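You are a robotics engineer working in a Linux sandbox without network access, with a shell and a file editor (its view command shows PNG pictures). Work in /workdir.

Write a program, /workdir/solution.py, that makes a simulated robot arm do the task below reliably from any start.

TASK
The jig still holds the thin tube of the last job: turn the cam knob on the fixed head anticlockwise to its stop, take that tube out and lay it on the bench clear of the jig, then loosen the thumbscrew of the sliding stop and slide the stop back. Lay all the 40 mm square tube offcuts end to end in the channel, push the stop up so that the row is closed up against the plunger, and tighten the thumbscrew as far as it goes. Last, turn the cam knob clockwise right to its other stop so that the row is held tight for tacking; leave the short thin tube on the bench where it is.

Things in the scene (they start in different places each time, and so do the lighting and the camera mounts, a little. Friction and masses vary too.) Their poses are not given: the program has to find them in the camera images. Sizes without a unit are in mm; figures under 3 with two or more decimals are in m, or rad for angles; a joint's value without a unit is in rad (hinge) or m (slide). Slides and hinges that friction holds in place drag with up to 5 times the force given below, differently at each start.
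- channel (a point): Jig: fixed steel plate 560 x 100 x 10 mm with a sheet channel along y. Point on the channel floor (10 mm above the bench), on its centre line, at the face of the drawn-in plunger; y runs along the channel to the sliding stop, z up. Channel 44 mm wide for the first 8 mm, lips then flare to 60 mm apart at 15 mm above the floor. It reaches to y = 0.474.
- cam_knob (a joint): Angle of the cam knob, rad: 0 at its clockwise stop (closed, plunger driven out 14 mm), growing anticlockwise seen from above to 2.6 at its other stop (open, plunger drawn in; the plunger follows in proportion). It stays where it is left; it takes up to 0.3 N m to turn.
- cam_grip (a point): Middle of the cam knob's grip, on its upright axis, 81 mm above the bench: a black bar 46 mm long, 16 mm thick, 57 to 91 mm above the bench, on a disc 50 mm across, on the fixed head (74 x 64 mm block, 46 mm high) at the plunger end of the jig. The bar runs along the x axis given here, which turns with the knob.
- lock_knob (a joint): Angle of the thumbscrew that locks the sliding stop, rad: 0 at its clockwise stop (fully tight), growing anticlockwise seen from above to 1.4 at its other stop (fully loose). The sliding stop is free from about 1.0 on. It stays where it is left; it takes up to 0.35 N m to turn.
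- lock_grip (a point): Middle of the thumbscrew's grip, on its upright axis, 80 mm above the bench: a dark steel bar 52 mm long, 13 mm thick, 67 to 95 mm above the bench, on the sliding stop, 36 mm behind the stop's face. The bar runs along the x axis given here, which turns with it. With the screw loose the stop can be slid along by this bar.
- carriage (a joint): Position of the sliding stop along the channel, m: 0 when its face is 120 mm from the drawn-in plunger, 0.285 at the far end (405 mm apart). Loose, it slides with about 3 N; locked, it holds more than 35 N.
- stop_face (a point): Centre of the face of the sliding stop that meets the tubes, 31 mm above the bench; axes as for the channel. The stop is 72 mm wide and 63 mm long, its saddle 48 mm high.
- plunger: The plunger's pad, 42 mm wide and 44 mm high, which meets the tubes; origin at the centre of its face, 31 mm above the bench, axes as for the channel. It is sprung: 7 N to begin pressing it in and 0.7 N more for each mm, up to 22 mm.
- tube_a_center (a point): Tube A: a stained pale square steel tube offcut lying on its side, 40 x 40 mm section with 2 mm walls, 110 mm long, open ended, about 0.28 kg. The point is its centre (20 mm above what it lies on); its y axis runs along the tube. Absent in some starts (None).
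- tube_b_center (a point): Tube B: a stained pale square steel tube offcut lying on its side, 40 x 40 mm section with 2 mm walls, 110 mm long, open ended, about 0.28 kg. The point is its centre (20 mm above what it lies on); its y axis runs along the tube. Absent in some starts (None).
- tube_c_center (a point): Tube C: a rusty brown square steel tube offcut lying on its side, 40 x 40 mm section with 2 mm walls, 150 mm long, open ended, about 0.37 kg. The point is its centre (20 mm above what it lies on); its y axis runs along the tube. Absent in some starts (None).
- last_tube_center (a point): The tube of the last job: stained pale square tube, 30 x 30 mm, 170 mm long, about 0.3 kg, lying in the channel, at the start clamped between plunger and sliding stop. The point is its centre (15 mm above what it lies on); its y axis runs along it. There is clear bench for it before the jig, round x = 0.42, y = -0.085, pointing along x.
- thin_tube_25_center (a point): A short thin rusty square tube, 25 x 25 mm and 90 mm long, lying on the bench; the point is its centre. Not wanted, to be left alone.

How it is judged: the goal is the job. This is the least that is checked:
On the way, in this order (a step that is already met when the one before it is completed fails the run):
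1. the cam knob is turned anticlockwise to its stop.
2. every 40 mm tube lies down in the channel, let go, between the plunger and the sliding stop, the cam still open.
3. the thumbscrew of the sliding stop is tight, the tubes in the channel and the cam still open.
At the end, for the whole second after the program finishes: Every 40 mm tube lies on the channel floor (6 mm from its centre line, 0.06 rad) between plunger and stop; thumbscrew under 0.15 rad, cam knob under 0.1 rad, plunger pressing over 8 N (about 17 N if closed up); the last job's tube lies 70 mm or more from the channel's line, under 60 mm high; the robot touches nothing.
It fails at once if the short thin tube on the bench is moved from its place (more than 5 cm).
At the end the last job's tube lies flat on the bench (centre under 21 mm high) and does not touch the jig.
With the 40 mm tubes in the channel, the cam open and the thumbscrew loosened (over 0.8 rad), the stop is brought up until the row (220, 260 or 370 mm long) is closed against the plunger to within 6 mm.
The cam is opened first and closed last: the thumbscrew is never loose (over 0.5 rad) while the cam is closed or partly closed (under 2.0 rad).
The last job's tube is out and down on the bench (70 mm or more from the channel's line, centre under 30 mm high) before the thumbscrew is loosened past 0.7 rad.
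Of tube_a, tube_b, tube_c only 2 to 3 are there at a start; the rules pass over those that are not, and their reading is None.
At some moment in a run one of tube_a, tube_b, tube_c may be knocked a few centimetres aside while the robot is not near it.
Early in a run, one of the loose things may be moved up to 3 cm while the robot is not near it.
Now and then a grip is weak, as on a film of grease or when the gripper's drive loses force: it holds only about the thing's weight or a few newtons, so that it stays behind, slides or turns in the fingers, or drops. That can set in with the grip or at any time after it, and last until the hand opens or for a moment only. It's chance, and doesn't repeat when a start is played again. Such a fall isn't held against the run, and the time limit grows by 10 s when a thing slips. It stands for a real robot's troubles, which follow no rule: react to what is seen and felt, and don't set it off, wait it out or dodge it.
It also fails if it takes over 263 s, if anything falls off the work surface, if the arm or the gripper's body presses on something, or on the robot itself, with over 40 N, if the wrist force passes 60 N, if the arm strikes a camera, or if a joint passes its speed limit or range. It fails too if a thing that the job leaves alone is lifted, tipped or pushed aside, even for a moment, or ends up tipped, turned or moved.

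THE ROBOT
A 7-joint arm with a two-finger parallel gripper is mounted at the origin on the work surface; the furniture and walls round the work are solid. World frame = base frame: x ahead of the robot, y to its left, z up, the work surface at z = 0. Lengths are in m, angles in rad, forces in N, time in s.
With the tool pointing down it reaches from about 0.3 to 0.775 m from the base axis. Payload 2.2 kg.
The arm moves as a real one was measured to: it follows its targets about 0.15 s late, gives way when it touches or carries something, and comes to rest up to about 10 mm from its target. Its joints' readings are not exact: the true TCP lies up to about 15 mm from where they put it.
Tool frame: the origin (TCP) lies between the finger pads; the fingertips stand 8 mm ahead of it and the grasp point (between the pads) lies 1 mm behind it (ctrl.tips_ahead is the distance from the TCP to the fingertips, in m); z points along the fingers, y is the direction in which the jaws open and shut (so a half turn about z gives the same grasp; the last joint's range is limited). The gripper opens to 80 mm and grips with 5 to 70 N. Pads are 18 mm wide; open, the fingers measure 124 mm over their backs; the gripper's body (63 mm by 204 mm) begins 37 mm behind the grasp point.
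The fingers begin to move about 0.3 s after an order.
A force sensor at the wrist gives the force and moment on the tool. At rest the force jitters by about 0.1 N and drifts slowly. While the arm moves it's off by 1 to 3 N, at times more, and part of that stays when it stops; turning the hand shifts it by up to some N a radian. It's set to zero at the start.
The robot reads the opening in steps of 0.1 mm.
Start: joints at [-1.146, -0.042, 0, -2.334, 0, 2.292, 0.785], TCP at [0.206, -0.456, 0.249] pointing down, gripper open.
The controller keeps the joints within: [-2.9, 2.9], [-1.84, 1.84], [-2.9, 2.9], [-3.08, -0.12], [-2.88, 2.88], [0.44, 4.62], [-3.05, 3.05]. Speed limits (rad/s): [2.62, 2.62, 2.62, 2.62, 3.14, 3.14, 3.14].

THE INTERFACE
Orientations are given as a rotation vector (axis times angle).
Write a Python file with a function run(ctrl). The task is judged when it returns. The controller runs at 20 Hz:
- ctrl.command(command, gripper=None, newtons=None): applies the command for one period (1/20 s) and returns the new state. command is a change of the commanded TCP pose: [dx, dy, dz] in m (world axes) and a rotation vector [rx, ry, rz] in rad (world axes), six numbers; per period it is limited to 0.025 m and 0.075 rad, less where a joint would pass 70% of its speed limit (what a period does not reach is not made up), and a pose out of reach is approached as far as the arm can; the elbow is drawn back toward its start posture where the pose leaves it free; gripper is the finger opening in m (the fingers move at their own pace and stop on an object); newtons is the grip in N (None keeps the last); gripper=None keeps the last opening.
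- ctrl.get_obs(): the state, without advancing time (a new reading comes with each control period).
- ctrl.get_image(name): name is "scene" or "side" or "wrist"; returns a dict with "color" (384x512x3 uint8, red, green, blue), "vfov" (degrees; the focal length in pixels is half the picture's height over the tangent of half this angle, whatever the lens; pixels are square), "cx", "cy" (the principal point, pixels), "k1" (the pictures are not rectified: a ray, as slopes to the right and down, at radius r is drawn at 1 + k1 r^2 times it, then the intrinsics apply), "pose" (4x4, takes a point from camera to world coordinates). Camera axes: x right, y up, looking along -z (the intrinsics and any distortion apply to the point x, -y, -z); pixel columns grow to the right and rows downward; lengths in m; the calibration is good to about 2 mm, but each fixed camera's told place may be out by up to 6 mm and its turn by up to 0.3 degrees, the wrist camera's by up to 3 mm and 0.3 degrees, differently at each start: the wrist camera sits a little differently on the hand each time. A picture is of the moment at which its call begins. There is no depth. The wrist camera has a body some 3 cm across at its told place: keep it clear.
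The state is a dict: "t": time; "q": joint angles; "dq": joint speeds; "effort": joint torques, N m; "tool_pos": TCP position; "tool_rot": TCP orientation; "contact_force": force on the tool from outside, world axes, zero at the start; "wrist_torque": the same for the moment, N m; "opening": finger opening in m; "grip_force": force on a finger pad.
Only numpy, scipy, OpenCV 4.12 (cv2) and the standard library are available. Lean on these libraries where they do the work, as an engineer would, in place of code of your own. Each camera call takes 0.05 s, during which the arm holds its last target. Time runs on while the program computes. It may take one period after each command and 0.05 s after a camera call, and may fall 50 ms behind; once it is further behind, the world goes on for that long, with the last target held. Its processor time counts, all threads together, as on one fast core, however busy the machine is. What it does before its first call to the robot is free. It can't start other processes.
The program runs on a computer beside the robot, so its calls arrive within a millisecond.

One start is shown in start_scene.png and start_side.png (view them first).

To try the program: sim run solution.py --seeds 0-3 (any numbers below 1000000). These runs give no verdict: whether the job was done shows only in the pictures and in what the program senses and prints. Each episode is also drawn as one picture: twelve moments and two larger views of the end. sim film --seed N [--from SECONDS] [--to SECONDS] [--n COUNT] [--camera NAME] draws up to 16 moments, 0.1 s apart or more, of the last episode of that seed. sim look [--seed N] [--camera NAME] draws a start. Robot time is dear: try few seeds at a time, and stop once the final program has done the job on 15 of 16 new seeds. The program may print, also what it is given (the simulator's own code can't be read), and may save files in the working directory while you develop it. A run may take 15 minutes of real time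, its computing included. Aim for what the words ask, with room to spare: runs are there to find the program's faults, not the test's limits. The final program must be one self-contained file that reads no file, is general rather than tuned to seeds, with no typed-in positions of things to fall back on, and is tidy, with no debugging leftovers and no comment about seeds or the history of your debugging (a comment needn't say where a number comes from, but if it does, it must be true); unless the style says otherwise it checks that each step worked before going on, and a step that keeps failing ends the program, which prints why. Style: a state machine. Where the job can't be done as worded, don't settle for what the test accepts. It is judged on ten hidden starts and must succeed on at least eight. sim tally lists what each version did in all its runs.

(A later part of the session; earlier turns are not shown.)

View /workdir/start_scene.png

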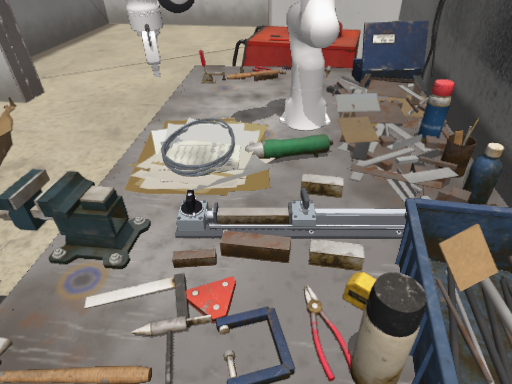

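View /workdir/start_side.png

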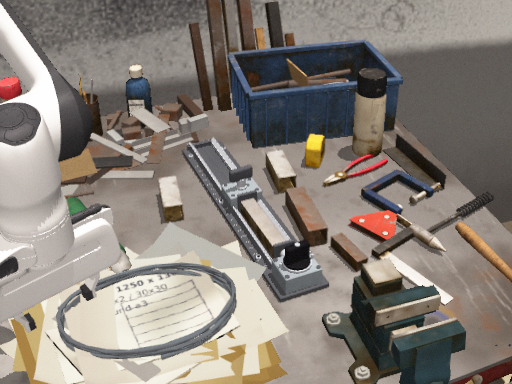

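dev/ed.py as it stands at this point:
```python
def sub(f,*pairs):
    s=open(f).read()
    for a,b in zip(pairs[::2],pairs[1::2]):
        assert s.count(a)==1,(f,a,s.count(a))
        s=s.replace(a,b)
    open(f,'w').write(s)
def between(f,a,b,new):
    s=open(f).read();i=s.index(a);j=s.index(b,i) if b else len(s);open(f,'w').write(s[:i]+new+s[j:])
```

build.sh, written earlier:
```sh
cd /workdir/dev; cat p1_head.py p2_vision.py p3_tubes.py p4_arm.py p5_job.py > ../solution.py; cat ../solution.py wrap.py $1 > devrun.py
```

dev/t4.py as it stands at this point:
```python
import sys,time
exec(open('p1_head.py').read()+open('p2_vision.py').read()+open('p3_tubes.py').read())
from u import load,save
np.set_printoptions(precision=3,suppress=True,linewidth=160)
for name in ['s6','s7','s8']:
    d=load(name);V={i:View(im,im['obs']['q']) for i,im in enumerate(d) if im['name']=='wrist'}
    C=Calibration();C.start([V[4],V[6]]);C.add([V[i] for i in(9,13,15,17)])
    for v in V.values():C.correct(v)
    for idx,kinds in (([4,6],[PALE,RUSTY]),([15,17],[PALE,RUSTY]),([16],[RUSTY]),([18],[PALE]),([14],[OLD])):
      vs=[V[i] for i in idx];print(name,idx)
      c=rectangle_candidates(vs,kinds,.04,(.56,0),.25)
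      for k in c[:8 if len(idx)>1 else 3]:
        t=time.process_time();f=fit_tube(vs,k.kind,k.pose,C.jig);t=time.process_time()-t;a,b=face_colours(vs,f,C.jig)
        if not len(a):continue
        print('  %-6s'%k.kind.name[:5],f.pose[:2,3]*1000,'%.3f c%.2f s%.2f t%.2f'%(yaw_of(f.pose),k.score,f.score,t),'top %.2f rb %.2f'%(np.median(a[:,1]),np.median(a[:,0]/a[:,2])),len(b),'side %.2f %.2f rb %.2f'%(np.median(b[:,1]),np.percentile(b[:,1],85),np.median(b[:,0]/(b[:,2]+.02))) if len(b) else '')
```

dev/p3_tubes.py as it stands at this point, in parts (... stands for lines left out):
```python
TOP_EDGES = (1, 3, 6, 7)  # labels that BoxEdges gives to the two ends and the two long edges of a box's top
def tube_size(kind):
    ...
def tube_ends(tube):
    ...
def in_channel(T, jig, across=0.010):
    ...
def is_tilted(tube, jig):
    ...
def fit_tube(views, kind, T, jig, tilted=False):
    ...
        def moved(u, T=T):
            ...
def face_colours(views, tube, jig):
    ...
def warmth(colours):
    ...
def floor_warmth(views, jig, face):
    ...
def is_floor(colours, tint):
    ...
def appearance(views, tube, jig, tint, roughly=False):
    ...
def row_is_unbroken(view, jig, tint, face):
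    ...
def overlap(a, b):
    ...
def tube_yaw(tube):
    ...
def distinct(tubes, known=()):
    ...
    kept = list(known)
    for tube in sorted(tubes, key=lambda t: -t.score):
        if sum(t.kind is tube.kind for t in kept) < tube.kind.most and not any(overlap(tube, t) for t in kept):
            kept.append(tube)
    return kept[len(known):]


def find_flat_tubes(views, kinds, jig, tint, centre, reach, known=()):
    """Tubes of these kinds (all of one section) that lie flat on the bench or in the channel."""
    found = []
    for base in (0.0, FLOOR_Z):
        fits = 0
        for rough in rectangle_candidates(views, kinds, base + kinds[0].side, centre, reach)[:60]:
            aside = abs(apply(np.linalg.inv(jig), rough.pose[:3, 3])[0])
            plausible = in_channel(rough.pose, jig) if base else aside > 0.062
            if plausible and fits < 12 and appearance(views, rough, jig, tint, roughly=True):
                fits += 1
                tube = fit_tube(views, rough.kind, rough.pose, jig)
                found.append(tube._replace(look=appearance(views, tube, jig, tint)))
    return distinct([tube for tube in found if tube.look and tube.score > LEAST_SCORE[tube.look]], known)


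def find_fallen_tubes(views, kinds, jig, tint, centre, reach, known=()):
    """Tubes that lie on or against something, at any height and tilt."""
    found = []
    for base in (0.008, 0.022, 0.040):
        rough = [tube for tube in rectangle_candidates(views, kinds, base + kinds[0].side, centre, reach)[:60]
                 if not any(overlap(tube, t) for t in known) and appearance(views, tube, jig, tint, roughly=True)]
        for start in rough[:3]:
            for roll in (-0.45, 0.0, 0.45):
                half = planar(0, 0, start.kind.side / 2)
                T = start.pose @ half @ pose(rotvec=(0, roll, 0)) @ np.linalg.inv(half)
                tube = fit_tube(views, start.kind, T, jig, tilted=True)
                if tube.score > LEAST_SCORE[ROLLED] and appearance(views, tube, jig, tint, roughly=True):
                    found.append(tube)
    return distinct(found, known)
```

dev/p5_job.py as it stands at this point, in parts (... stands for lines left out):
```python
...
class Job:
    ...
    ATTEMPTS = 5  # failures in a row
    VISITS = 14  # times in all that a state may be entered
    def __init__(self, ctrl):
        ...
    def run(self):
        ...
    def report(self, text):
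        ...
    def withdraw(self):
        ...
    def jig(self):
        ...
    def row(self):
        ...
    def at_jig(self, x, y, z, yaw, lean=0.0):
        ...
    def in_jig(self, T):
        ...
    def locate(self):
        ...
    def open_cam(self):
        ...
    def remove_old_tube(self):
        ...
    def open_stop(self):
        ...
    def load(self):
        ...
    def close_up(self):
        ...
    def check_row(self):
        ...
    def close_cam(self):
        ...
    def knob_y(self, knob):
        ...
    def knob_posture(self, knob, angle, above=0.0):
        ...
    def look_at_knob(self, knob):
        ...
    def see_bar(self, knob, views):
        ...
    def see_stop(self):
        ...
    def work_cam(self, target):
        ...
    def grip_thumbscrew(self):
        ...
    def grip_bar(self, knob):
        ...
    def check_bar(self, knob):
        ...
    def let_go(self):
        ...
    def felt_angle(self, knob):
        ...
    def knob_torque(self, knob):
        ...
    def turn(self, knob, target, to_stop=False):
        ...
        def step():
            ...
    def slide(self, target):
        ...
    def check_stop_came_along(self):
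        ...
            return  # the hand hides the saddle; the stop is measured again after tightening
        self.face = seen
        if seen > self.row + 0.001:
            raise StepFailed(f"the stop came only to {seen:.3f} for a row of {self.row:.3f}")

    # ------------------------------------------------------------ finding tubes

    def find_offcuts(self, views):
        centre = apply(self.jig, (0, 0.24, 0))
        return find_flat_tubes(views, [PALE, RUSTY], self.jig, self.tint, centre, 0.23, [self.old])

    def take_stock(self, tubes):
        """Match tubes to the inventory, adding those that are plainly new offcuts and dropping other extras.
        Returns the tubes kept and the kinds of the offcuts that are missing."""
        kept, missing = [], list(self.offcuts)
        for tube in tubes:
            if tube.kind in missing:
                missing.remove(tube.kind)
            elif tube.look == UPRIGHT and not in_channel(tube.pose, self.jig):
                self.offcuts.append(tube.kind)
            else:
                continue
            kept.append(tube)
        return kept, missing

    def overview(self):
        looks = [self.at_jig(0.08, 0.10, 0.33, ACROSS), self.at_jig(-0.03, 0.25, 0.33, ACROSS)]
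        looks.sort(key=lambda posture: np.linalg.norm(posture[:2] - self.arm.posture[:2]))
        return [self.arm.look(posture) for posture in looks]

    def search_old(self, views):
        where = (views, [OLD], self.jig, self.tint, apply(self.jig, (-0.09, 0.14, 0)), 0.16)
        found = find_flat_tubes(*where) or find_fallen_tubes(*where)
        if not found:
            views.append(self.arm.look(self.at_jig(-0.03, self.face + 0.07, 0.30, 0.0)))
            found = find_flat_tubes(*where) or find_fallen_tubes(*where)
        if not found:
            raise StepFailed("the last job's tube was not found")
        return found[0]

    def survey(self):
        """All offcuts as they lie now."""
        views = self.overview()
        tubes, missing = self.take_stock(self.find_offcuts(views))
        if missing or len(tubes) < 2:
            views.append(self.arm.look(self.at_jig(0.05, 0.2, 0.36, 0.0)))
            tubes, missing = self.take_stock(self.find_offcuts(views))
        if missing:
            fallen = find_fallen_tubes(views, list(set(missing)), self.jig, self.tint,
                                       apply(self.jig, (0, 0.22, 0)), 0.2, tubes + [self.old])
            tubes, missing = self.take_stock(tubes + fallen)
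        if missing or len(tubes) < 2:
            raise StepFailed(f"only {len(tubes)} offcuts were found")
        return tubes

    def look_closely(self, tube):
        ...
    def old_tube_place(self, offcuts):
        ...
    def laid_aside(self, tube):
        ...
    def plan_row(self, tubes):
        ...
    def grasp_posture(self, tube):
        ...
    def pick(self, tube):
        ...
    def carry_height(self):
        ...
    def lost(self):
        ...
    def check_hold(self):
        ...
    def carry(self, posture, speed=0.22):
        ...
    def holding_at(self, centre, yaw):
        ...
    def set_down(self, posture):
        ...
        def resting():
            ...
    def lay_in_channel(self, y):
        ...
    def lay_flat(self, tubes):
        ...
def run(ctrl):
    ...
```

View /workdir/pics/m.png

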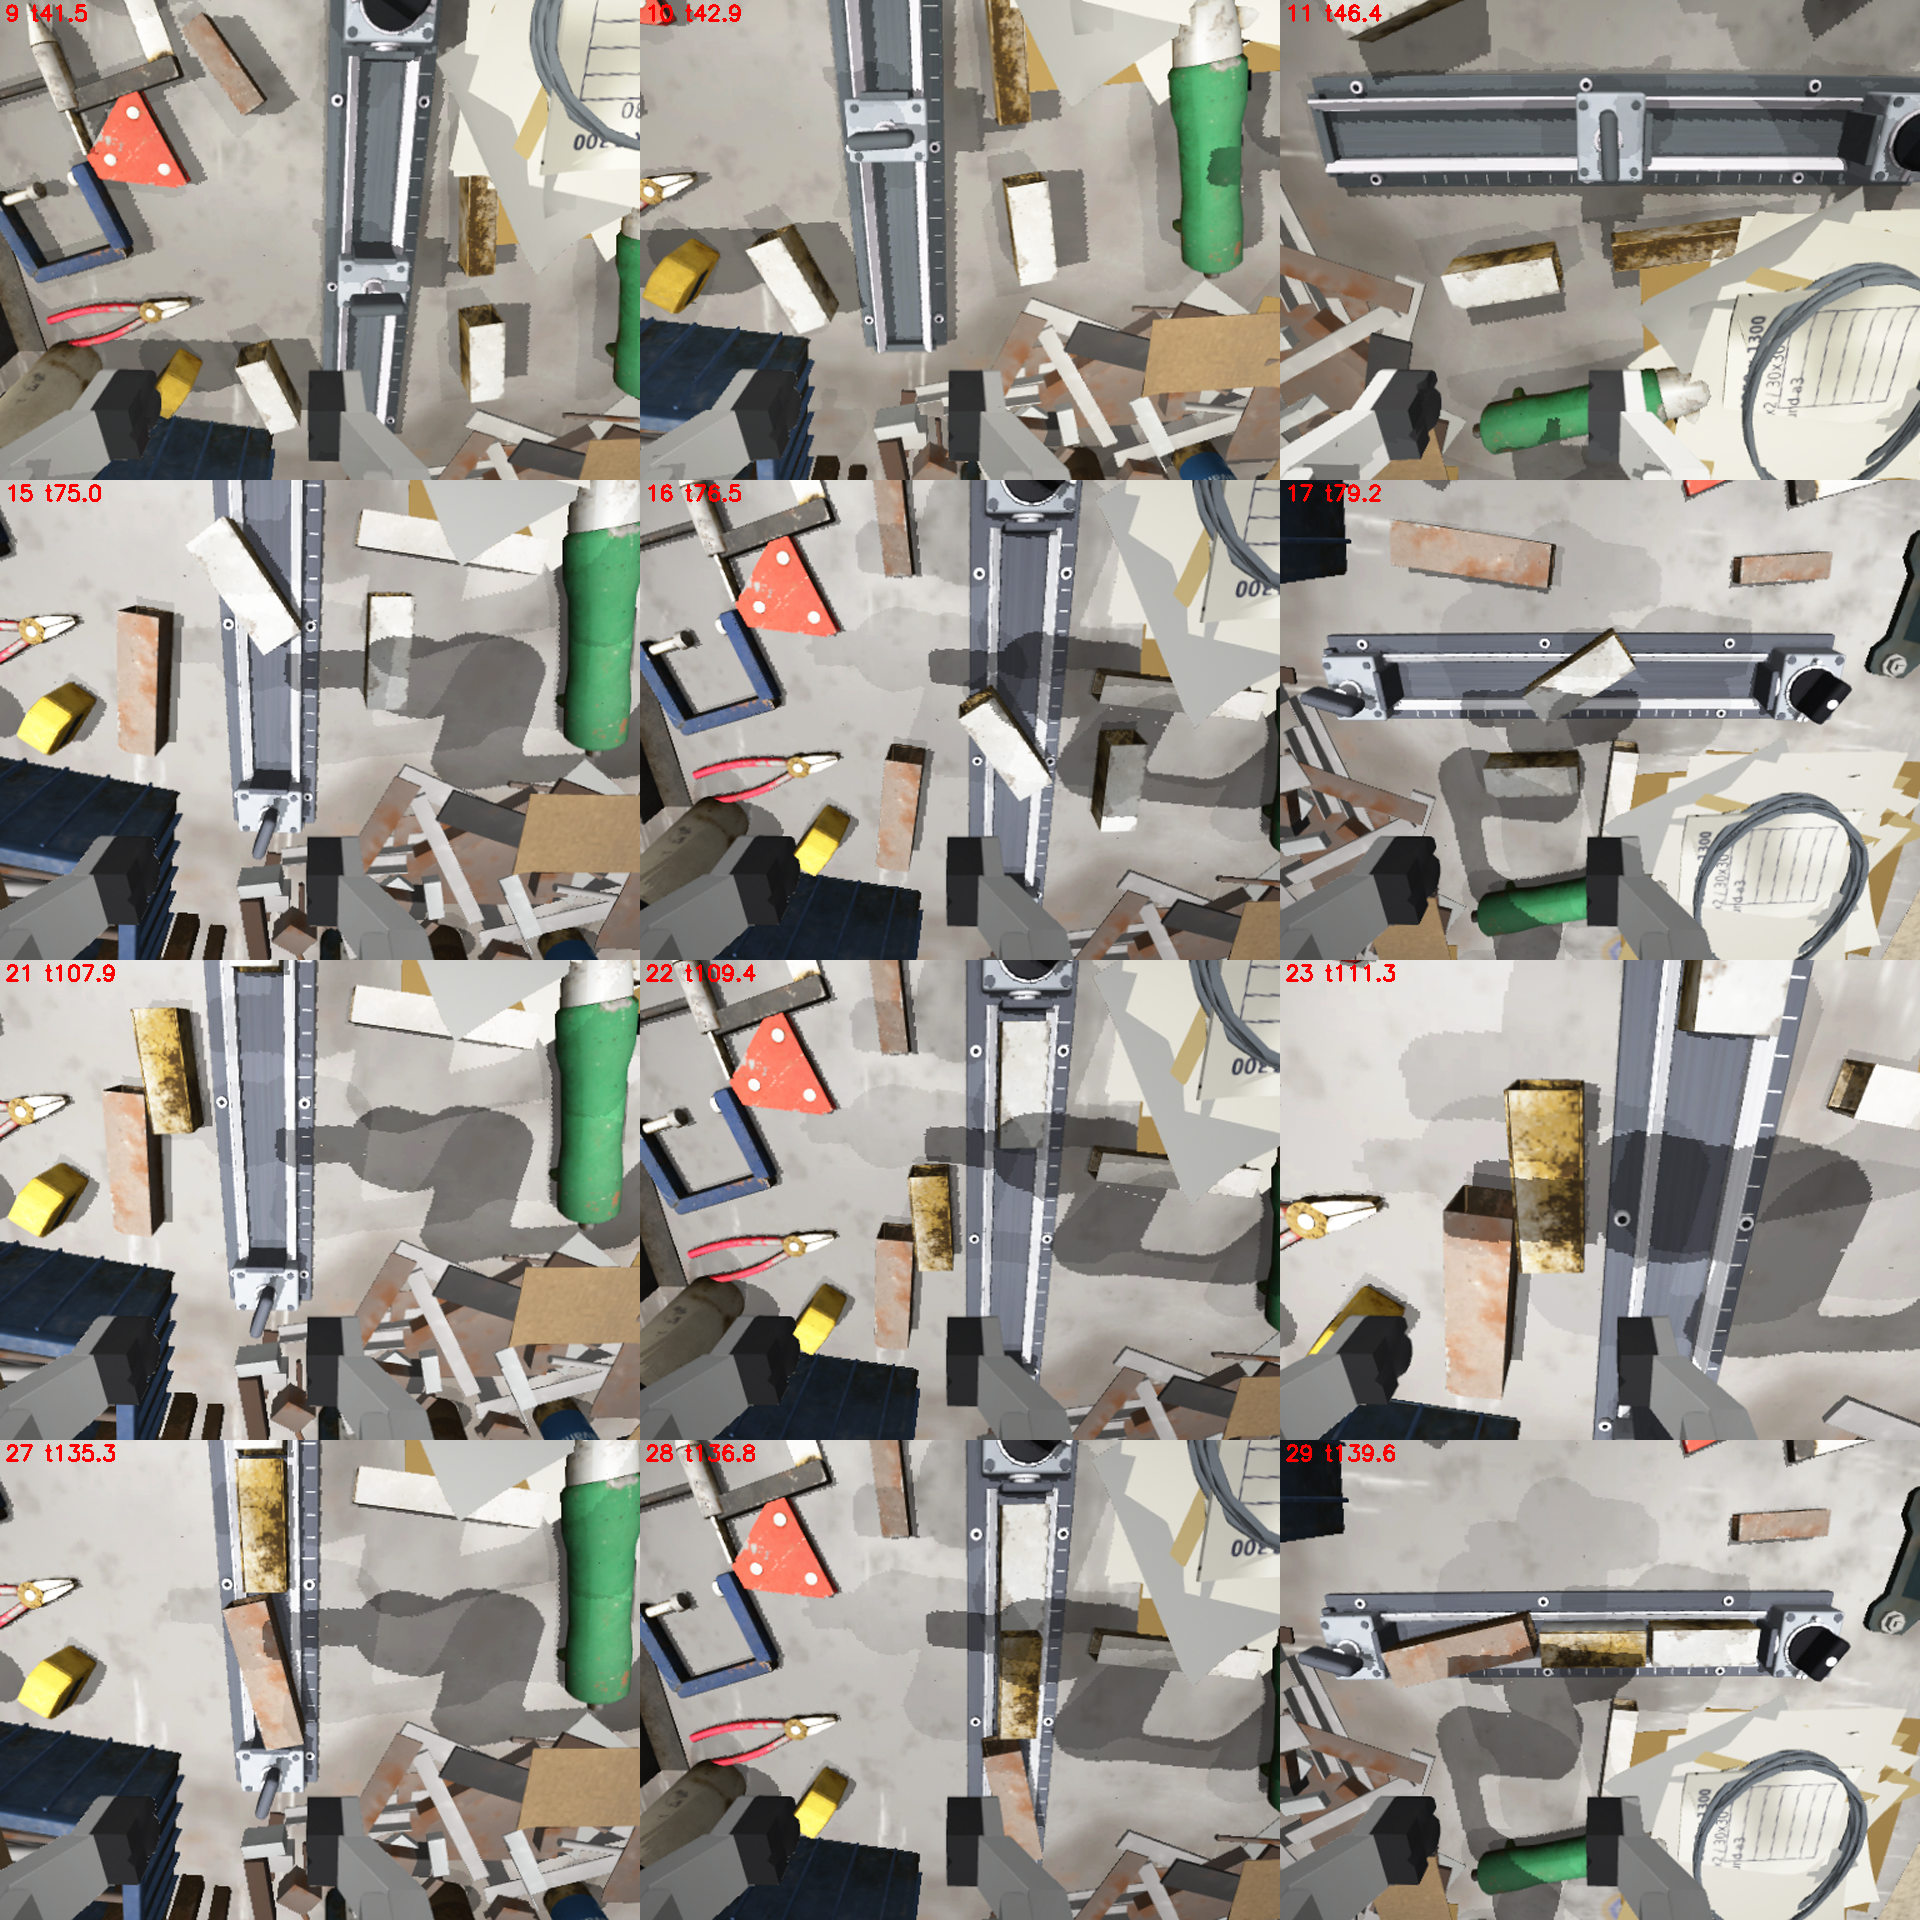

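```bash
cd /workdir/dev; cat > t11.py <<'E'
exec(open('t7.py').read().split("if __name")[0])
for n,sets in(('r60803',([9,10],[9,10,11])),('r74809',([15,16],[15,16,17],[6,7])),('r55754',([15,16],))):
  d=load(n);V,C=views(d);J=C.jig;tint=d['tint']
  for idx in sets:
    vs=[V[i] for i in idx];print(n,idx)
    for k,c in enumerate(rectangle_candidates(vs,[OLD],.03,apply(J,(-.09,.14,0)),.16)[:40]):
        if apply(np.linalg.inv(J),c.pose[:3,3])[0]>-.062:continue
        f=fit_tube(vs,c.kind,c.pose,J)
        if f.score>.36:print('   ',k,'%.2f'%c.score,appearance(vs,c,J,tint,True),desc(vs,f._replace(look=appearance(vs,f,J,tint,True))))
E
python3 t11.py
```

```text
r60803 [9, 10]
    1 0.10 rolled last  [-115.  187.   15.] 0.20 s0.51 rolled top 1.96 n72 side 1.20 1.38
    2 0.07 rolled last  [-108.  126.   15.] 0.20 s0.42 rolled top 1.72 n36 side 1.63 1.35
r60803 [9, 10, 11]
    2 0.06 rolled last  [-114.  176.   15.] 0.24 s0.45 rolled top 1.76 n108 side 1.21 1.25
    4 0.05 rolled last  [-107.  126.   15.] 0.24 s0.42 rolled top 1.85 n72 side 1.73 0.84
    6 0.03 rolled last  [-116.  186.   15.] 0.25 s0.47 rolled top 1.98 n108 side 1.23 1.15
r74809 [15, 16]
    0 0.19 upright last  [-168.  154.   15.] -1.56 s0.47 upright top 1.17 n72 side 1.60 0.34
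r74809 [15, 16, 17]
    0 0.21 upright last  [-168.  154.   15.] -1.56 s0.50 upright top 1.17 n108 side 1.63 0.50
    2 0.03 None last  [-117.  149.   15.] -1.56 s0.36 None top 1.19 n108 side 1.11 0.62
    3 0.03 None last  [-181.  156.   15.] 1.57 s0.38 None top 1.17 n108 side 1.20 0.77
r74809 [6, 7]
r55754 [15, 16]
    0 0.11 upright last  [-183.  137.   15.] -1.56 s0.49 upright top 1.13 n72 side 1.50 0.51
```

```bash
cd /workdir/dev; python3 - <<'E'
from ed import *
sub('p3_tubes.py','''def find_flat_tubes(views, kinds, jig, tint, centre, reach, known=()):
    """Tubes of these kinds (all of one section) that lie flat on the bench or in the channel."""
    found = []
    for base in (0.0, FLOOR_Z):''','''def find_flat_tubes(views, kinds, jig, tint, centre, reach, half_hidden=False):
    """Tubes of these kinds (all of one section) that lie flat on the bench or in the channel.
    Less is asked of one that may be half hidden by the papers on the bench."""
    found = []
    for base in (0.0,) if half_hidden else (0.0, FLOOR_Z):''','''                found.append(tube._replace(look=appearance(views, tube, jig, tint)))
    return distinct([tube for tube in found if tube.look and tube.score > LEAST_SCORE[tube.look]], known)''',
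'''                look = appearance(views, tube, jig, tint, roughly=half_hidden)
                if look and tube.score > (0.38 if half_hidden else LEAST_SCORE[look]):
                    found.append(tube._replace(look=look))
    return found''','''    """Tubes of these kinds (all of one section) that lie flat''','''    """Candidates for tubes of these kinds (all of one section) that lie flat''',
'''def find_fallen_tubes(views, kinds, jig, tint, centre, reach, known=()):''','''def find_fallen_tubes(views, kinds, jig, tint, centre, reach, known):''')
between('p5_job.py','    def find_offcuts','    def take_stock','''    def find_offcuts(self, views):
        """Offcuts that lie flat; a match on the last job's tube counts only if it is clearly the better one."""
        found = find_flat_tubes(views, [PALE, RUSTY], self.jig, self.tint, apply(self.jig, (0, 0.24, 0)), 0.23)
        rival = self.old._replace(score=max(self.old.score, 0.64))
        return [tube for tube in distinct(found + [rival]) if tube is not rival]

''')
between('p5_job.py','    def search_old','    def survey','''    def search_old(self, views):
        where = (views, [OLD], self.jig, self.tint, apply(self.jig, (-0.09, 0.14, 0)), 0.16)
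        found = find_flat_tubes(*where)
        if not found:
            views.append(self.arm.look(self.at_jig(-0.03, self.face + 0.07, 0.30, 0.0)))
            found = (find_flat_tubes(*where) or find_fallen_tubes(*where, self.at_start)
                     or find_flat_tubes(*where, half_hidden=True))
        if not found:
            raise StepFailed("the last job's tube was not found")
        return max(found, key=lambda tube: tube.score)

''')
E
sh build.sh inj2.py; cd ..; sim run dev/devrun.py --seeds 25
```

```text
seed 25: ran (162.52 s, 5.77 s of it while the program computed)
  peaks (forces smoothed over 0.04 s; joint_speed as a share of its limit): {'wrist_N': 21.02, 'joint_speed': 0.65}
  printed:
       9.2 s  jig at [ 0.592 -0.245], turned 0.092; offcuts: ['pale offcut', 'pale offcut']
      19.8 s  cam knob turned to 2.622 rad
      22.5 s  cam knob seen at 2.61 rad
    INJECT old drop
      38.3 s  remove_old_tube: the last job's tube slipped out of the fingers
      45.5 s  the last job's tube is on the bench
      54.9 s  thumbscrew turned to 1.236 rad
    INJECT weak slide1
      56.2 s  open_stop: the thumbscrew is not square in the fingers (opening 0.0053)
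      65.0 s  stop slid to 0.2702 with 11 N
      67.4 s  the stop is back at 0.271
      86.4 s  pale offcut set down, touching +0.5 mm from the expected height
     102.3 s  pale offcut set down, touching -0.5 mm from the expected height
     106.6 s  all offcuts lie in the channel
    INJECT weak slide0
     115.9 s  close_up: the thumbscrew is not square in the fingers (opening 0.0044)
     124.7 s  stop slid to 0.2179 with 20 N
    INJECT weak thumbscrew
     126.6 s  close_up: the thumbscrew is not square in the fingers (opening 0.0165)
     134.5 s  thumbscrew turned to 1.234 rad
     134.8 s  stop slid to 0.2175 with 1 N
     138.2 s  thumbscrew turned to -0.025 rad
     140.6 s  stop locked at 0.2175 for a row of 0.220; thumbscrew seen at 0.01 rad
    INJECT weak cam knob
     150.0 s  close_cam: the cam knob is not square in the fingers (opening 0.0194)
     158.3 s  cam knob turned to -0.016 rad
     161.0 s  cam knob seen at 0.01 rad
     161.0 s  done
    saved r60803
seed 25 drawn, picture: /workdir/pics/film_26_25.png
1 run
```

View /workdir/pics/film_26_25.png

```bash
cd /workdir; cat solution.py | sed -n '/^# ------* arm/,$p'
```

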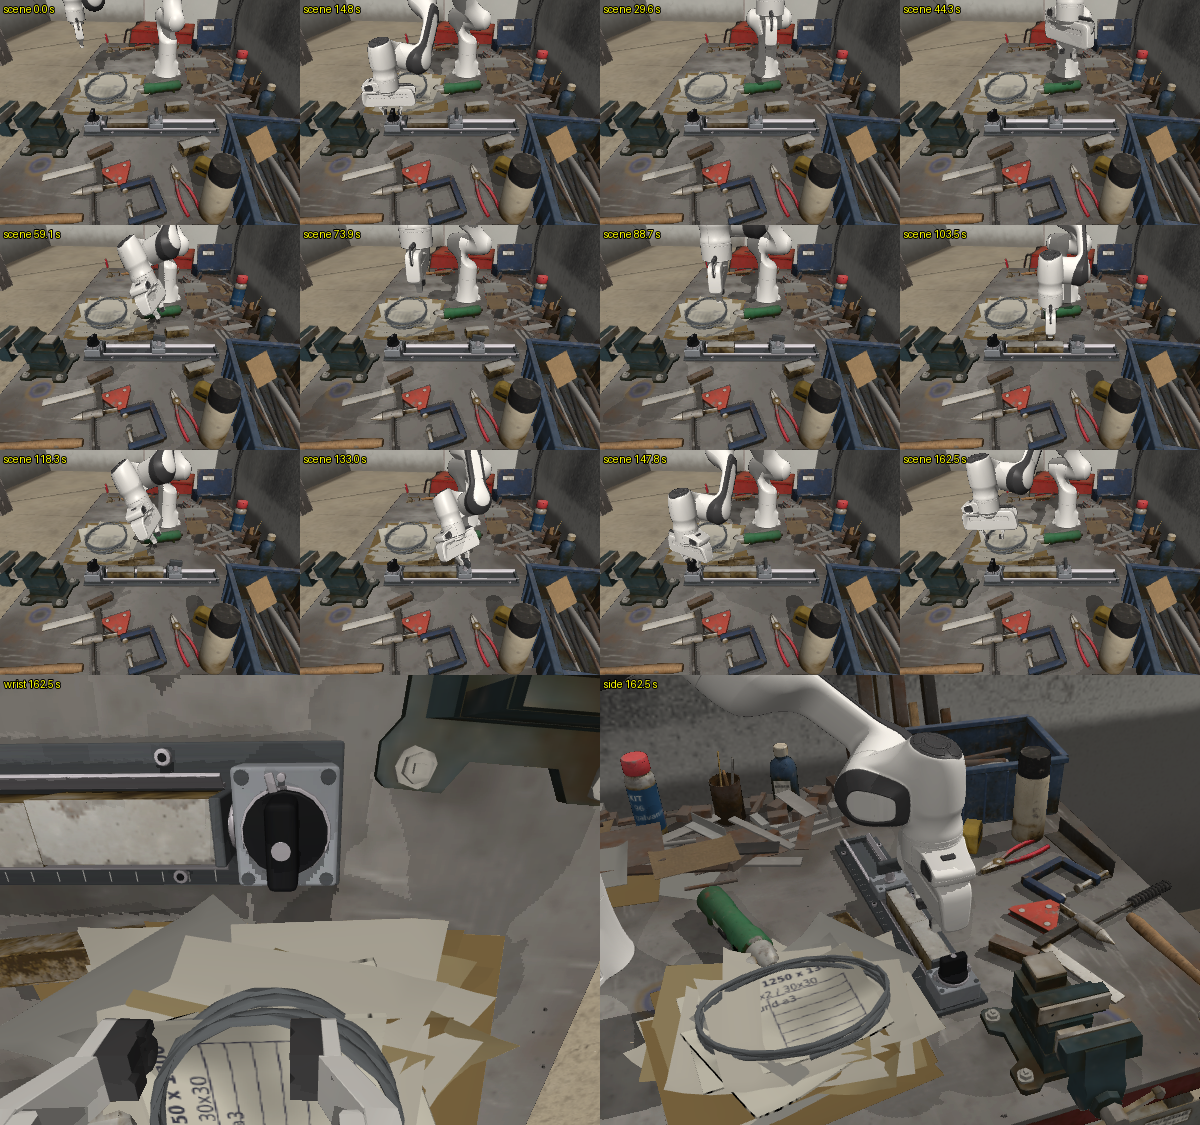

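```text
# ---------------------------------------------------------------- arm

NONE, ALL = np.zeros(6), np.ones(6)
ATTITUDE = np.array([0, 0, 0, 1, 1, 1.0])
LEVEL = np.array([1, 1, 0, 1, 1, 1.0])


class Arm:
    """Moves the calibrated TCP. A hand posture is (x, y, z, yaw, lean), with the yaw not wrapped."""

    LAG = 3  # periods by which the arm follows its targets
    MOST_TRIM = np.repeat((0.03, 0.08), 3)

    def __init__(self, ctrl, calibration):
        self.ctrl, self.calibration = ctrl, calibration
        self.obs = ctrl.get_obs()
        self.commanded = pose(self.obs["tool_pos"], self.obs["tool_rot"])
        self.posture = np.r_[self.commanded[:3, 3], yaw_of(self.commanded), 0.0]
        self.goals = deque([self.commanded] * (self.LAG + 1), self.LAG + 1)
        self.trim = np.zeros(6)  # added to the goal, against sag or to give way to a force
        self.force_zero, self.torque_zero = np.zeros(3), np.zeros(3)
        self.tool = self.commanded
        self.jaws, self.newtons = 0.08, 40

    @property
    def force(self):
        return self.obs["contact_force"] - self.force_zero

    @property
    def torque(self):
        return self.obs["wrist_torque"] - self.torque_zero

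    @property
    def opening(self):
        return self.obs["opening"]

    def tare(self):
        self.force_zero, self.torque_zero = np.array(self.obs["contact_force"]), np.array(self.obs["wrist_torque"])

    def step(self, posture=None, servo=ALL, give=None):
        """One period. `servo` selects the parts of the pose that are held to the goal, and `give` (3x3)
        the directions in which the hand yields to forces."""
        if posture is not None:
            self.posture = np.array(posture, float)
        goal = hand_pose(self.posture[:3], *self.posture[3:])
        self.goals.append(goal)
        self.tool = self.calibration.tool(self.obs["q"])
        to_tool = jacobian(self.obs["q"])
        to_joints = np.linalg.pinv(to_tool)
        pace = np.linalg.norm(difference(goal, self.goals[0]) / np.repeat((0.004, 0.03), 3))
        self.trim += servo * 0.10 * difference(self.goals[0], self.tool) / (1 + pace ** 2)
        if give is not None:
            push = give @ self.force
            self.trim[:3] += np.clip(1e-4 * (push - np.clip(push, -3, 3)), -0.001, 0.001)
        self.trim = np.clip(self.trim, -self.MOST_TRIM, self.MOST_TRIM)
        behind = to_joints @ (servo * difference(goal, self.tool))
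        friction = to_tool @ (DEAD_BAND * np.clip(behind / 0.003, -1, 1))
        misreading = difference(pose(self.obs["tool_pos"], self.obs["tool_rot"]), self.tool)
        change = difference(displaced(goal, self.trim + friction + misreading), self.commanded)
        change /= max(1, np.linalg.norm(change[:3]) / 0.024, np.linalg.norm(change[3:]) / 0.072,
                      np.max(np.abs(to_joints @ change) / (0.55 * SPEED_LIMITS * DT)))
        self.commanded = displaced(self.commanded, change)
        self.obs = self.ctrl.command(change, gripper=self.jaws, newtons=self.newtons)
        self.tool = self.calibration.tool(self.obs["q"])

    def move(self, posture, speed=0.28, until=None, **how):
        """Go smoothly to a posture, at no more than `speed`. Returns False if `until` stopped the move."""
        start = self.posture
        span = np.array(posture) - start
        distance = np.linalg.norm(span[:3])
        seconds = np.pi / 2 * max(distance / speed, np.linalg.norm(span[3:]) / 1.3, np.sqrt(distance / 0.5), 0.15)
        for phase in np.linspace(0, np.pi, int(seconds / DT) + 2)[1:]:
            self.step(start + span * (1 - np.cos(phase)) / 2, **how)
            if until and until():
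                return False
        return True

    def wait(self, seconds, **how):
        for _ in range(round(seconds / DT)):
            self.step(**how)

    def settle(self, tolerance=0.001, seconds=1.2):
        for n in range(round(seconds / DT)):
            self.step()
            error = difference(self.goals[-1], self.tool)
            if n >= self.LAG and np.linalg.norm(error[:3]) < tolerance and np.linalg.norm(error[3:]) < 15 * tolerance:
                return

    def bumped(self):
        return np.linalg.norm(self.force) > 12

    def back_off(self):
        """Drop whatever part of the last move the arm could not follow."""
        self.posture = np.r_[self.tool[:3, 3], self.posture[3:]]
        self.goals.extend([hand_pose(self.posture[:3], *self.posture[3:])] * (self.LAG + 1))

    def go(self, posture, speed=0.28, until=None):
        """A move through free space; fails on a collision."""
        done = self.move(posture, speed, lambda: self.bumped() or bool(until and until()))
        if not done and self.bumped():
            self.back_off()
            raise StepFailed("the hand ran into something")
        return done

    def rise(self, z):
        if self.posture[2] < z:
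            self.move(np.r_[self.posture[:2], z, self.posture[3:]], 0.2)

    def travel(self, posture):
        """Reach a posture from above, clear of everything on the bench."""
        self.rise(CLEAR_Z)
        self.go(np.r_[posture[:2], max(posture[2], CLEAR_Z), posture[3:]])
        if posture[2] < CLEAR_Z:
            self.go(posture, 0.2)

    def grip(self, newtons, **how):
        """Close the jaws until they stand still; returns the opening."""
        self.jaws, self.newtons = 0.0, newtons
        recent = deque(maxlen=3)
        for n in range(50):
            self.step(**how)
            recent.append(self.opening)
            if n > 10 and np.ptp(recent) < 0.00025:
                break
        return self.opening

    def release(self, opening):
        self.jaws = opening
        for _ in range(40):
            self.step(servo=NONE)
            if self.opening > opening - 0.003:
                break

    def look(self, posture=None):
        """A picture from rest, taken into the calibration once the jig is known."""
        if posture is not None:
            self.travel(np.array(posture, float))
        for n in range(16):
            self.step(servo=NONE)
            if n >= self.LAG and np.abs(self.obs["dq"]).max() < 0.025:
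                break
        q = self.ctrl.get_obs()["q"]
        view = View(self.ctrl.get_image("wrist"), q)
        if self.calibration.sightings:
            self.calibration.add([view])
        return view


# ---------------------------------------------------------------- the job

class Job:
    """Each state does one step, checks it and returns the next state."""

    ATTEMPTS = 5  # failures in a row
    VISITS = 14  # times in all that a state may be entered

    def __init__(self, ctrl):
        self.calibration = Calibration()
        self.arm = Arm(ctrl, self.calibration)
        self.tips_ahead = ctrl.tips_ahead
        self.tint = None
        self.face = None  # where the stop's face was last seen
        self.bar_angle = {CAM: 0.0, LOCK: 0.0}
        self.old = None  # the last job's tube, as last seen
        self.offcuts = []  # the kinds of all 40 mm tubes seen so far
        self.at_start = []  # the offcuts as they first lay
        self.hold = None
        self.blocked = 0  # times running that the hand did not get down to a tube

    def run(self):
        state, visits, failures = self.locate, Counter(), 0
        while state:
            visits[state] += 1
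            if failures == self.ATTEMPTS or visits[state] > self.VISITS:
                self.report(f"giving up: the step {state.__name__} keeps failing")
                return
            try:
                state, failures = state(), 0
            except StepFailed as failure:
                failures += 1
                self.report(f"{state.__name__}: {failure}")
                self.withdraw()
        self.report("done")

    def report(self, text):
        print(f"{self.arm.obs['t']:6.1f} s  {text}")

    def withdraw(self):
        """After a failure: put back what is still held, let go and rise."""
        self.arm.back_off()
        if self.hold and not self.lost():
            try:
                self.arm.move(np.r_[self.arm.posture[:2], self.carry_height() + 0.01, self.arm.posture[3:]], 0.1)
                self.set_down(self.hold.picked_at)
            except StepFailed as failure:
                self.report(f"putting back: {failure}")
        self.hold = None
        self.arm.release(min(max(self.arm.opening + 0.02, KNOB_OPENING), 0.08))
        self.arm.rise(CLEAR_Z)
        self.arm.wait(0.3)
        self.arm.tare()

    @property
    def jig(self):
        return self.calibration.jig

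    @property
    def row(self):
        return sum(kind.length for kind in self.offcuts)

    def at_jig(self, x, y, z, yaw, lean=0.0):
        """A hand posture given in the jig's frame."""
        return np.r_[apply(self.jig, (x, y, z)), yaw_of(self.jig) + yaw, lean]

    def in_jig(self, T):
        return apply(np.linalg.inv(self.jig), T[:3, 3])

    # ------------------------------------------------------------ states

    def locate(self):
        """Find the jig, the stop and the tubes, and calibrate the arm on the jig."""
        self.calibration.sightings = []
        views = [self.arm.look(posture) for posture in FIRST_LOOKS]
        self.calibration.start(views)
        self.face = find_stop(views, self.jig)
        self.tint = floor_warmth(views, self.jig, self.face)
        self.old = fit_tube(views, OLD, self.jig @ planar(0, self.face - OLD.length / 2, FLOOR_Z + OLD.side / 2), self.jig)
        self.at_start, _ = self.take_stock(self.find_offcuts(views[-2:]))
        self.report(f"jig at {self.jig[:2, 3].round(3)}, turned {yaw_of(self.jig):.3f}; "
                    f"offcuts: {[kind.name for kind in self.offcuts]}")
        return self.open_cam

    def open_cam(self):
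        self.work_cam(CAM.travel)
        return self.remove_old_tube

    def remove_old_tube(self):
        """Lay the last job's tube on the bench, from wherever it is."""
        views = self.overview()
        self.old = self.search_old(views)
        if not self.laid_aside(self.old):
            place = self.old_tube_place(self.take_stock(self.find_offcuts(views))[0])
            self.pick(self.look_closely(self.old))
            self.set_down(self.holding_at(place, 0.0))
            views = [self.arm.look(self.at_jig(-0.03, self.face + 0.07, 0.25, 0.0))]
            self.old = fit_tube(views, OLD, planar(*place[:2], OLD.side / 2, np.pi / 2), self.jig)
            if self.old.score < 0.35 or not self.laid_aside(self.old):
                raise StepFailed("the last job's tube is not seen lying flat where it was put")
        self.report("the last job's tube is on the bench")
        return self.open_stop

    def open_stop(self):
        """Loosen the thumbscrew and slide the stop back far enough for the row."""
        room = min(self.row + 0.050, STOP_MAX - 0.004)
        self.grip_thumbscrew()
        self.slide(room)
        self.let_go()
        self.see_stop()
        if self.face < room - 0.006:
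            raise StepFailed(f"the stop stands at {self.face:.3f}, short of {room:.3f}")
        self.report(f"the stop is back at {self.face:.3f}")
        return self.load

    def load(self):
        """Look at all offcuts and lay the next one in the channel."""
        tubes = self.survey()
        if self.face < self.row + 0.020:
            return self.open_stop
        tube, y = self.plan_row(tubes)
        if tube is None:
            self.report("all offcuts lie in the channel")
            return self.close_up
        self.pick(self.look_closely(tube))
        if self.arm.opening > tube.kind.side + 0.003:
            self.lay_flat(tubes)
        else:
            self.lay_in_channel(y)
        return self.load

    def close_up(self):
        """Push the row up against the plunger and tighten the thumbscrew."""
        self.grip_thumbscrew()
        self.slide(self.row - 0.0025)
        self.check_stop_came_along()
        self.turn(LOCK, 0.0, to_stop=True)
        self.let_go()
        angle = self.see_stop()
        if abs(angle) > 0.15:
            raise StepFailed(f"the thumbscrew is seen at {angle:.2f} rad")
        if not -0.006 < self.face - self.row < 0.002:
            raise StepFailed(f"the stop stands at {self.face:.3f} for a row of {self.row:.3f}")
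        self.report(f"stop locked at {self.face:.4f} for a row of {self.row:.3f}; thumbscrew seen at {angle:.2f} rad")
        return self.check_row

    def check_row(self):
        """Before the cam is closed: tubes must fill the channel from the plunger to the stop."""
        view = self.arm.look(self.at_jig(0.02, self.face / 2, 0.30, 0.0))
        if row_is_unbroken(view, self.jig, self.tint, self.face):
            return self.close_cam
        self.report("there is a gap in the row")
        return self.open_stop

    def close_cam(self):
        self.work_cam(0.0)
        return None

    # ------------------------------------------------------------ knobs

    def knob_y(self, knob):
        return CAM_Y if knob is CAM else self.face + LOCK_BEHIND_FACE

    def knob_posture(self, knob, angle, above=0.0):
        """The hand on a knob's bar. On the thumbscrew it leans and holds off centre, which keeps
        its body away from what stands beyond the far end of the jig."""
        off, z, lean = (0.0, 0.081, 0.0) if knob is CAM else (0.006, 0.085, 0.5)
        return self.at_jig(-off * np.cos(angle), self.knob_y(knob) - off * np.sin(angle), z + above, angle, lean)

    def look_at_knob(self, knob):
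        posture = self.knob_posture(knob, self.bar_angle[knob], 0.10)
        posture[:3] += apply(planar(0, 0, 0, posture[3]), (-0.04, 0.015, 0))
        return self.arm.look(posture)

    def see_bar(self, knob, views):
        angle = find_bar_angle(views, knob, self.jig, self.knob_y(knob))
        self.bar_angle[knob] = float(np.clip(angle, 0, knob.travel))
        return angle

    def see_stop(self):
        """Measure the stop's place from above; returns the thumbscrew's angle."""
        views = [self.look_at_knob(LOCK)]
        try:
            self.face = find_stop(views, self.jig)
        except StepFailed:
            views += [self.arm.look(self.at_jig(0.0, y, 0.28, 0.0)) for y in (0.38, 0.25)]
            self.face = find_stop(views, self.jig)
        return self.see_bar(LOCK, views)

    def work_cam(self, target):
        self.arm.jaws = KNOB_OPENING
        self.see_bar(CAM, [self.look_at_knob(CAM)])
        self.grip_bar(CAM)
        self.turn(CAM, target, to_stop=True)
        self.let_go()
        angle = self.see_bar(CAM, [self.look_at_knob(CAM)])
        if abs(angle - target) > 0.15:
            raise StepFailed(f"the cam knob is seen at {angle:.2f} rad")
        self.report(f"cam knob seen at {angle:.2f} rad")

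    def grip_thumbscrew(self):
        """Take hold of the thumbscrew and have it loose."""
        self.arm.jaws = KNOB_OPENING
        self.see_stop()
        self.grip_bar(LOCK)
        if self.felt_angle(LOCK) < LOOSE - 0.12:
< truncated lines 355-361 >
... arm.tare()
        arm.go(self.knob_posture(knob, angle), 0.10)
        arm.settle()
        arm.tare()
        arm.grip(70, servo=NONE, give=np.eye(3))
        self.check_bar(knob)

    def check_bar(self, knob):
        if abs(self.arm.opening - knob.thickness) > 0.003:
            raise StepFailed(f"the {knob.name} is not square in the fingers (opening {self.arm.opening:.4f})")

    def let_go(self):
        self.arm.release(KNOB_OPENING)

    def felt_angle(self, knob):
        """Angle of the held bar, from the heading of the jaws."""
        across = self.arm.tool[:3, 1]
        return knob.travel / 2 + wrap(np.arctan2(across[0], -across[1]) - yaw_of(self.jig) - knob.travel / 2)

    def knob_torque(self, knob):
        """Moment on the hand about the knob's axis; the sensor sits at the flange."""
        lever = apply(self.arm.tool, (0, 0, -TOOL_LENGTH)) - apply(self.jig, (0, self.knob_y(knob), 0))
        return (self.arm.torque + np.cross(lever, self.arm.force))[2]

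    def turn(self, knob, target, to_stop=False):
        """Turn the held knob to an angle, or on until it is felt to stand against its stop there."""
        arm, angle = self.arm, self.bar_angle[knob]
        sense = np.sign(target - knob.travel / 2)
        speed, pressed = 0.0, 0

        def step():
            arm.step(self.knob_posture(knob, angle), servo=NONE, give=np.eye(3))
            self.bar_angle[knob] = float(np.clip(self.felt_angle(knob), 0, knob.travel))
            return -sense * self.knob_torque(knob), sense * (target - self.felt_angle(knob))

        while pressed < 2:
            speed = min(speed + 0.1, 1.0 if knob is CAM else 0.7, max(0.2, 2.5 * sense * (target - angle)))
            angle += sense * speed * DT
            resistance, left = step()
            self.check_bar(knob)
            if not to_stop and left < 0.04:
                break
            if resistance > 2 * STOP_TORQUE or np.linalg.norm(arm.force) > 40 or sense * (angle - target) > 0.35:
                raise StepFailed(f"the {knob.name} does not turn as it should at {self.felt_angle(knob):.2f} rad")
            pressed = pressed + 1 if resistance > STOP_TORQUE and left < 0.06 else 0
        self.report(f"{knob.name} turned to {self.felt_angle(knob):.3f} rad")
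        angle = self.felt_angle(knob) + sense * 0.015
        for _ in range(5):
            step()

    def slide(self, target):
        """Slide the stop by its bar, giving way sideways. The arm is soft, so it is led by where the hand really is."""
        arm, along = self.arm, self.jig[:3, 1]
        sideways = np.eye(3) - np.outer(along, along)
        start, offset = arm.posture, self.face - arm.tool[:3, 3] @ along
        first, sense = self.face, np.sign(target - self.face)
        led, speed = 0.0, 0.0
        while sense * (target - self.face) > 0.0005:
            speed = min(speed + 0.01, 0.10, max(0.014, 2.0 * sense * (target - self.face)))
            led += sense * speed * DT
            arm.step(start + np.r_[led * along, 0, 0], servo=0.3 * ATTITUDE, give=sideways)
            self.face = arm.tool[:3, 3] @ along + offset
            self.check_bar(LOCK)
            if np.linalg.norm(arm.force) > 42 or sense * (first + led - self.face) > 0.07:
                break
        self.report(f"stop slid to {self.face:.4f} with {abs(arm.force @ along):.0f} N")
        if sense < 0:
            arm.trim[:3] -= 0.005 * along  # keep leaning on the row
        arm.move(start + np.r_[(self.face - first) * along, 0, 0], servo=NONE, give=sideways)
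        self.bar_angle[LOCK] = float(np.clip(self.felt_angle(LOCK), 0, LOCK.travel))

    def check_stop_came_along(self):
        """With the bar still in hand, make sure that it has not slipped through the fingers."""
        try:
            seen = find_stop([self.arm.look()], self.jig, self.row - 0.008, self.row + 0.032, least=2)
        except StepFailed:
            return  # the hand hides the saddle; the stop is measured again after tightening
        self.face = seen
        if seen > self.row + 0.001:
            raise StepFailed(f"the stop came only to {seen:.3f} for a row of {self.row:.3f}")

    # ------------------------------------------------------------ finding tubes

    def find_offcuts(self, views):
        """Offcuts that lie flat; a match on the last job's tube counts only if it is clearly the better one."""
        found = find_flat_tubes(views, [PALE, RUSTY], self.jig, self.tint, apply(self.jig, (0, 0.24, 0)), 0.23)
        rival = self.old._replace(score=max(self.old.score, 0.64))
        return [tube for tube in distinct(found + [rival]) if tube is not rival]

    def take_stock(self, tubes):
        """Match tubes to the inventory, adding those that are plainly new offcuts and dropping other extras.
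        Returns the tubes kept and the kinds of the offcuts that are missing."""
        kept, missing = [], list(self.offcuts)
        for tube in tubes:
            if tube.kind in missing:
                missing.remove(tube.kind)
            elif tube.look == UPRIGHT and not in_channel(tube.pose, self.jig):
                self.offcuts.append(tube.kind)
            else:
                continue
            kept.append(tube)
        return kept, missing

    def overview(self):
        looks = [self.at_jig(0.08, 0.10, 0.33, ACROSS), self.at_jig(-0.03, 0.25, 0.33, ACROSS)]
        looks.sort(key=lambda posture: np.linalg.norm(posture[:2] - self.arm.posture[:2]))
        return [self.arm.look(posture) for posture in looks]

    def search_old(self, views):
        where = (views, [OLD], self.jig, self.tint, apply(self.jig, (-0.09, 0.14, 0)), 0.16)
        found = find_flat_tubes(*where)
        if not found:
            views.append(self.arm.look(self.at_jig(-0.03, self.face + 0.07, 0.30, 0.0)))
            found = (find_flat_tubes(*where) or find_fallen_tubes(*where, self.at_start)
                     or find_flat_tubes(*where, half_hidden=True))
        if not found:
            raise StepFailed("the last job's tube was not found")
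        return max(found, key=lambda tube: tube.score)

    def survey(self):
        """All offcuts as they lie now."""
        views = self.overview()
        tubes, missing = self.take_stock(self.find_offcuts(views))
        if missing or len(tubes) < 2:
            views.append(self.arm.look(self.at_jig(0.05, 0.2, 0.36, 0.0)))
            tubes, missing = self.take_stock(self.find_offcuts(views))
        if missing:
            fallen = find_fallen_tubes(views, list(set(missing)), self.jig, self.tint,
                                       apply(self.jig, (0, 0.22, 0)), 0.2, tubes + [self.old])
            tubes, missing = self.take_stock(tubes + fallen)
        if missing or len(tubes) < 2:
            raise StepFailed(f"only {len(tubes)} offcuts were found")
        return tubes

    def look_closely(self, tube):
        """The tube measured afresh from just above, as it may have been moved."""
        if is_tilted(tube, self.jig):
            return tube
        posture = self.grasp_posture(tube)
        posture[:3] += apply(planar(0, 0, 0, posture[3]), (0.060 - tube.kind.length / 2, 0, 0))
        posture[2] = 0.165
        self.arm.jaws = tube.kind.side + 0.022
        views = [self.arm.look(posture)]
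        found = find_flat_tubes(views, [tube.kind], self.jig, self.tint, tube.pose[:2, 3], 0.045)
        best = max(found + [fit_tube(views, tube.kind, tube.pose, self.jig)], key=lambda t: t.score)
        if best.score < 0.45:
            raise StepFailed(f"the {tube.kind.name} is no longer where it was seen")
        return best

    # ------------------------------------------------------------ planning

    def old_tube_place(self, offcuts):
        """The clear bench before the jig, keeping away from the plate and from the offcuts on that side."""
        x, y = CLEAR_BENCH
        for tube in offcuts:
            if self.in_jig(tube.pose)[0] < 0:
                y = max(min(y, tube_ends(tube)[:, 1].min() - 0.055), CLEAR_BENCH[1] - 0.06)
        end = apply(np.linalg.inv(self.jig), (x + OLD.length / 2, y, 0))
        return np.array([x - max(end[0] + PLATE_HALF_WIDTH + 0.018, 0), y, 0.0])

    def laid_aside(self, tube):
        ends = apply(np.linalg.inv(self.jig), tube_ends(tube))
        flank = tube.kind.side / 2 * abs(np.cos(tube_yaw(tube) - yaw_of(self.jig)))
        return not is_tilted(tube, self.jig) and ends[:, 0].max() + flank < -PLATE_HALF_WIDTH - 0.006

    def plan_row(self, tubes):
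        """The next tube to lay and the place for its centre along the channel; (None, None) when all are in."""
        inside = sorted((t for t in tubes if in_channel(t.pose, self.jig, 0.005) and not is_tilted(t, self.jig)
                         and self.in_jig(t.pose)[1] < self.face), key=lambda t: self.in_jig(t.pose)[1])
        outside = sorted((t for t in tubes if not any(t is other for other in inside)),
                         key=lambda t: (abs(self.in_jig(t.pose)[0]) > 0.07, self.in_jig(t.pose)[1]))
        if not outside:
            return None, None
        end, to_come = 0.0, [t.kind.length for t in tubes]
        for tube in inside + outside:
            gap = min((self.face - end - sum(to_come)) / (len(to_come) + 1), 0.012)
            to_come.remove(tube.kind.length)
            far_end = self.in_jig(tube.pose)[1] + tube.kind.length / 2
            if tube is outside[0] or self.face - far_end < sum(to_come) + 0.0045 * (len(to_come) + 1):
                return tube, end + gap + tube.kind.length / 2
            end = far_end

    def grasp_posture(self, tube):
        """Jaws across the tube at its middle, the camera towards the plunger end if the wrist allows it."""
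        centre, axis = tube.pose[:3, 3], tube.pose[:3, 1]
        yaw = tube_yaw(tube) + ACROSS
        least = np.pi / 4 + np.arctan2(centre[1], centre[0]) - 3.0  # the last joint's limit
        yaw = yaw + np.pi if yaw < least - 0.25 else max(yaw, least)
        tips = centre[2] + tube.kind.side / 2 - 0.018
        if abs(self.in_jig(tube.pose)[0]) < 0.085:
            tips = max(tips, LIP_Z + 0.003)
        lean = np.arctan2(axis[2], axis[:2] @ (np.cos(yaw), np.sin(yaw)))
        return np.r_[centre[:2], tips + self.tips_ahead, yaw, wrap(lean, np.pi)]

    # ------------------------------------------------------------ moving tubes

    def pick(self, tube):
        """Grip a tube and lift it."""
        arm, posture = self.arm, self.grasp_posture(tube)
        if is_tilted(tube, self.jig):
            arm.jaws = 0.078
            arm.travel(np.r_[posture[:2], CLEAR_Z, posture[3:]])
        # If something was in the hand's way last time, take the tube off centre, at either side in turn.
        shift = 0.022 * (0, 1, -1)[self.blocked % 3]
        posture[:3] += shift * hand_pose(posture[:3], *posture[3:])[:3, 0]
        self.blocked += 1
        arm.tare()
        arm.go(posture + (0, 0, 0.030, 0, 0), 0.11)
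        arm.settle(0.003)
        arm.go(posture, 0.07)
        arm.settle(0.0015)
        if arm.tool[2, 3] > posture[2] + 0.005:
            raise StepFailed(f"the fingers do not get down beside the {tube.kind.name}")
        self.blocked = 0
        arm.tare()
        opening = arm.grip(TUBE_GRIP, servo=NONE, give=np.eye(3))
        if not tube.kind.side - 0.003 < opening < 1.5 * tube.kind.side:
            raise StepFailed(f"the {tube.kind.name} is not in the fingers (opening {opening:.4f})")
        offset = apply(np.linalg.inv(arm.tool), tube.pose[:3, 3])
        self.hold = Hold(tube.kind, offset[0], offset[2], posture)
        lifted = np.r_[posture[:2], max(self.carry_height(), posture[2] + 0.02), posture[3:]]
        if tube.kind is OLD and in_channel(tube.pose, self.jig):
            lifted[:3] -= 0.005 * self.jig[:3, 1]
        self.carry(lifted, 0.12)

    def carry_height(self):
        return CARRY_CLEARANCE + self.hold.kind.side / 2 + self.hold.below

    def lost(self):
        return self.arm.opening < self.hold.kind.side - 0.004

    def check_hold(self):
        if self.lost():
            raise StepFailed(f"the {self.hold.kind.name} slipped out of the fingers")

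    def carry(self, posture, speed=0.22):
        self.arm.go(posture, speed, self.lost)
        self.check_hold()

    def holding_at(self, centre, yaw):
        """Hand posture that puts the middle of the held tube's underside at a point."""
        return np.r_[centre[:2] - self.hold.along * np.array([np.cos(yaw), np.sin(yaw)]),
                     centre[2] + self.hold.kind.side / 2 + self.hold.below, yaw, 0.0]

    def set_down(self, posture):
        """Bring the held tube over a posture, lower it until it rests, and let go."""
        arm = self.arm
        above = np.r_[posture[:2], arm.posture[2], posture[3:]]
        if np.abs(above - arm.posture).max() > 0.001:
            self.carry(above)
        arm.settle(0.0015)
        arm.tare()

        def resting():
            return arm.force[2] > 6 or self.lost()

        if arm.move(posture + (0, 0, 0.012, 0, 0), 0.08, resting):
            for z in np.arange(arm.posture[2], posture[2] - 0.015, -0.001):
                arm.step(np.r_[posture[:2], z, posture[3:]], servo=LEVEL if z > posture[2] + 0.002 else NONE,
                         give=np.diag([1.0, 1.0, 0.0]))
                if resting():
                    break
        arm.back_off()
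        self.check_hold()
        height = arm.tool[2, 3] - posture[2]
        if height > 0.025:
            raise StepFailed(f"the {self.hold.kind.name} met something {height:.3f} above its place")
        self.report(f"{self.hold.kind.name} set down, touching {1000 * height:+.1f} mm from the expected height")
        self.hold = None
        arm.release(min(arm.opening + 0.018, 0.08))

    def lay_in_channel(self, y):
        """Cross into the channel's line clear of the thumbscrew, go along it and set the held tube down at y."""
        arm, half = self.arm, self.hold.kind.length / 2
        yaw = arm.posture[3] + wrap(yaw_of(self.jig) + ACROSS - arm.posture[3], np.pi)
        x0, y0, _ = self.in_jig(arm.tool)
        entry = np.clip(max(y0, y), half + 0.004, max(self.face - half - 0.006, y))
        route = [(x0, entry)] if abs(x0) > 0.04 and y0 > entry + 0.01 else []
        route += [(0, entry)] if entry > y + 0.03 else []
        for x, along in route + [(0, y)]:
            self.carry(self.holding_at(apply(self.jig, (x, along, CARRY_CLEARANCE)), yaw))
        self.set_down(self.holding_at(apply(self.jig, (0, y, FLOOR_Z)), yaw))

    def lay_flat(self, tubes):
        """An offcut that hangs askew in the fingers goes back to a free place on the bench, where it falls flat."""
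        others = [t.pose[:2, 3] for t in tubes if not is_tilted(t, self.jig)] + [self.old.pose[:2, 3]]
        home = max(self.at_start, key=lambda t: min(np.linalg.norm(t.pose[:2, 3] - p) for p in others))
        self.set_down(self.holding_at(home.pose[:3, 3] * (1, 1, 0), self.grasp_posture(home)[3]))


def run(ctrl):
    Job(ctrl).run()
```

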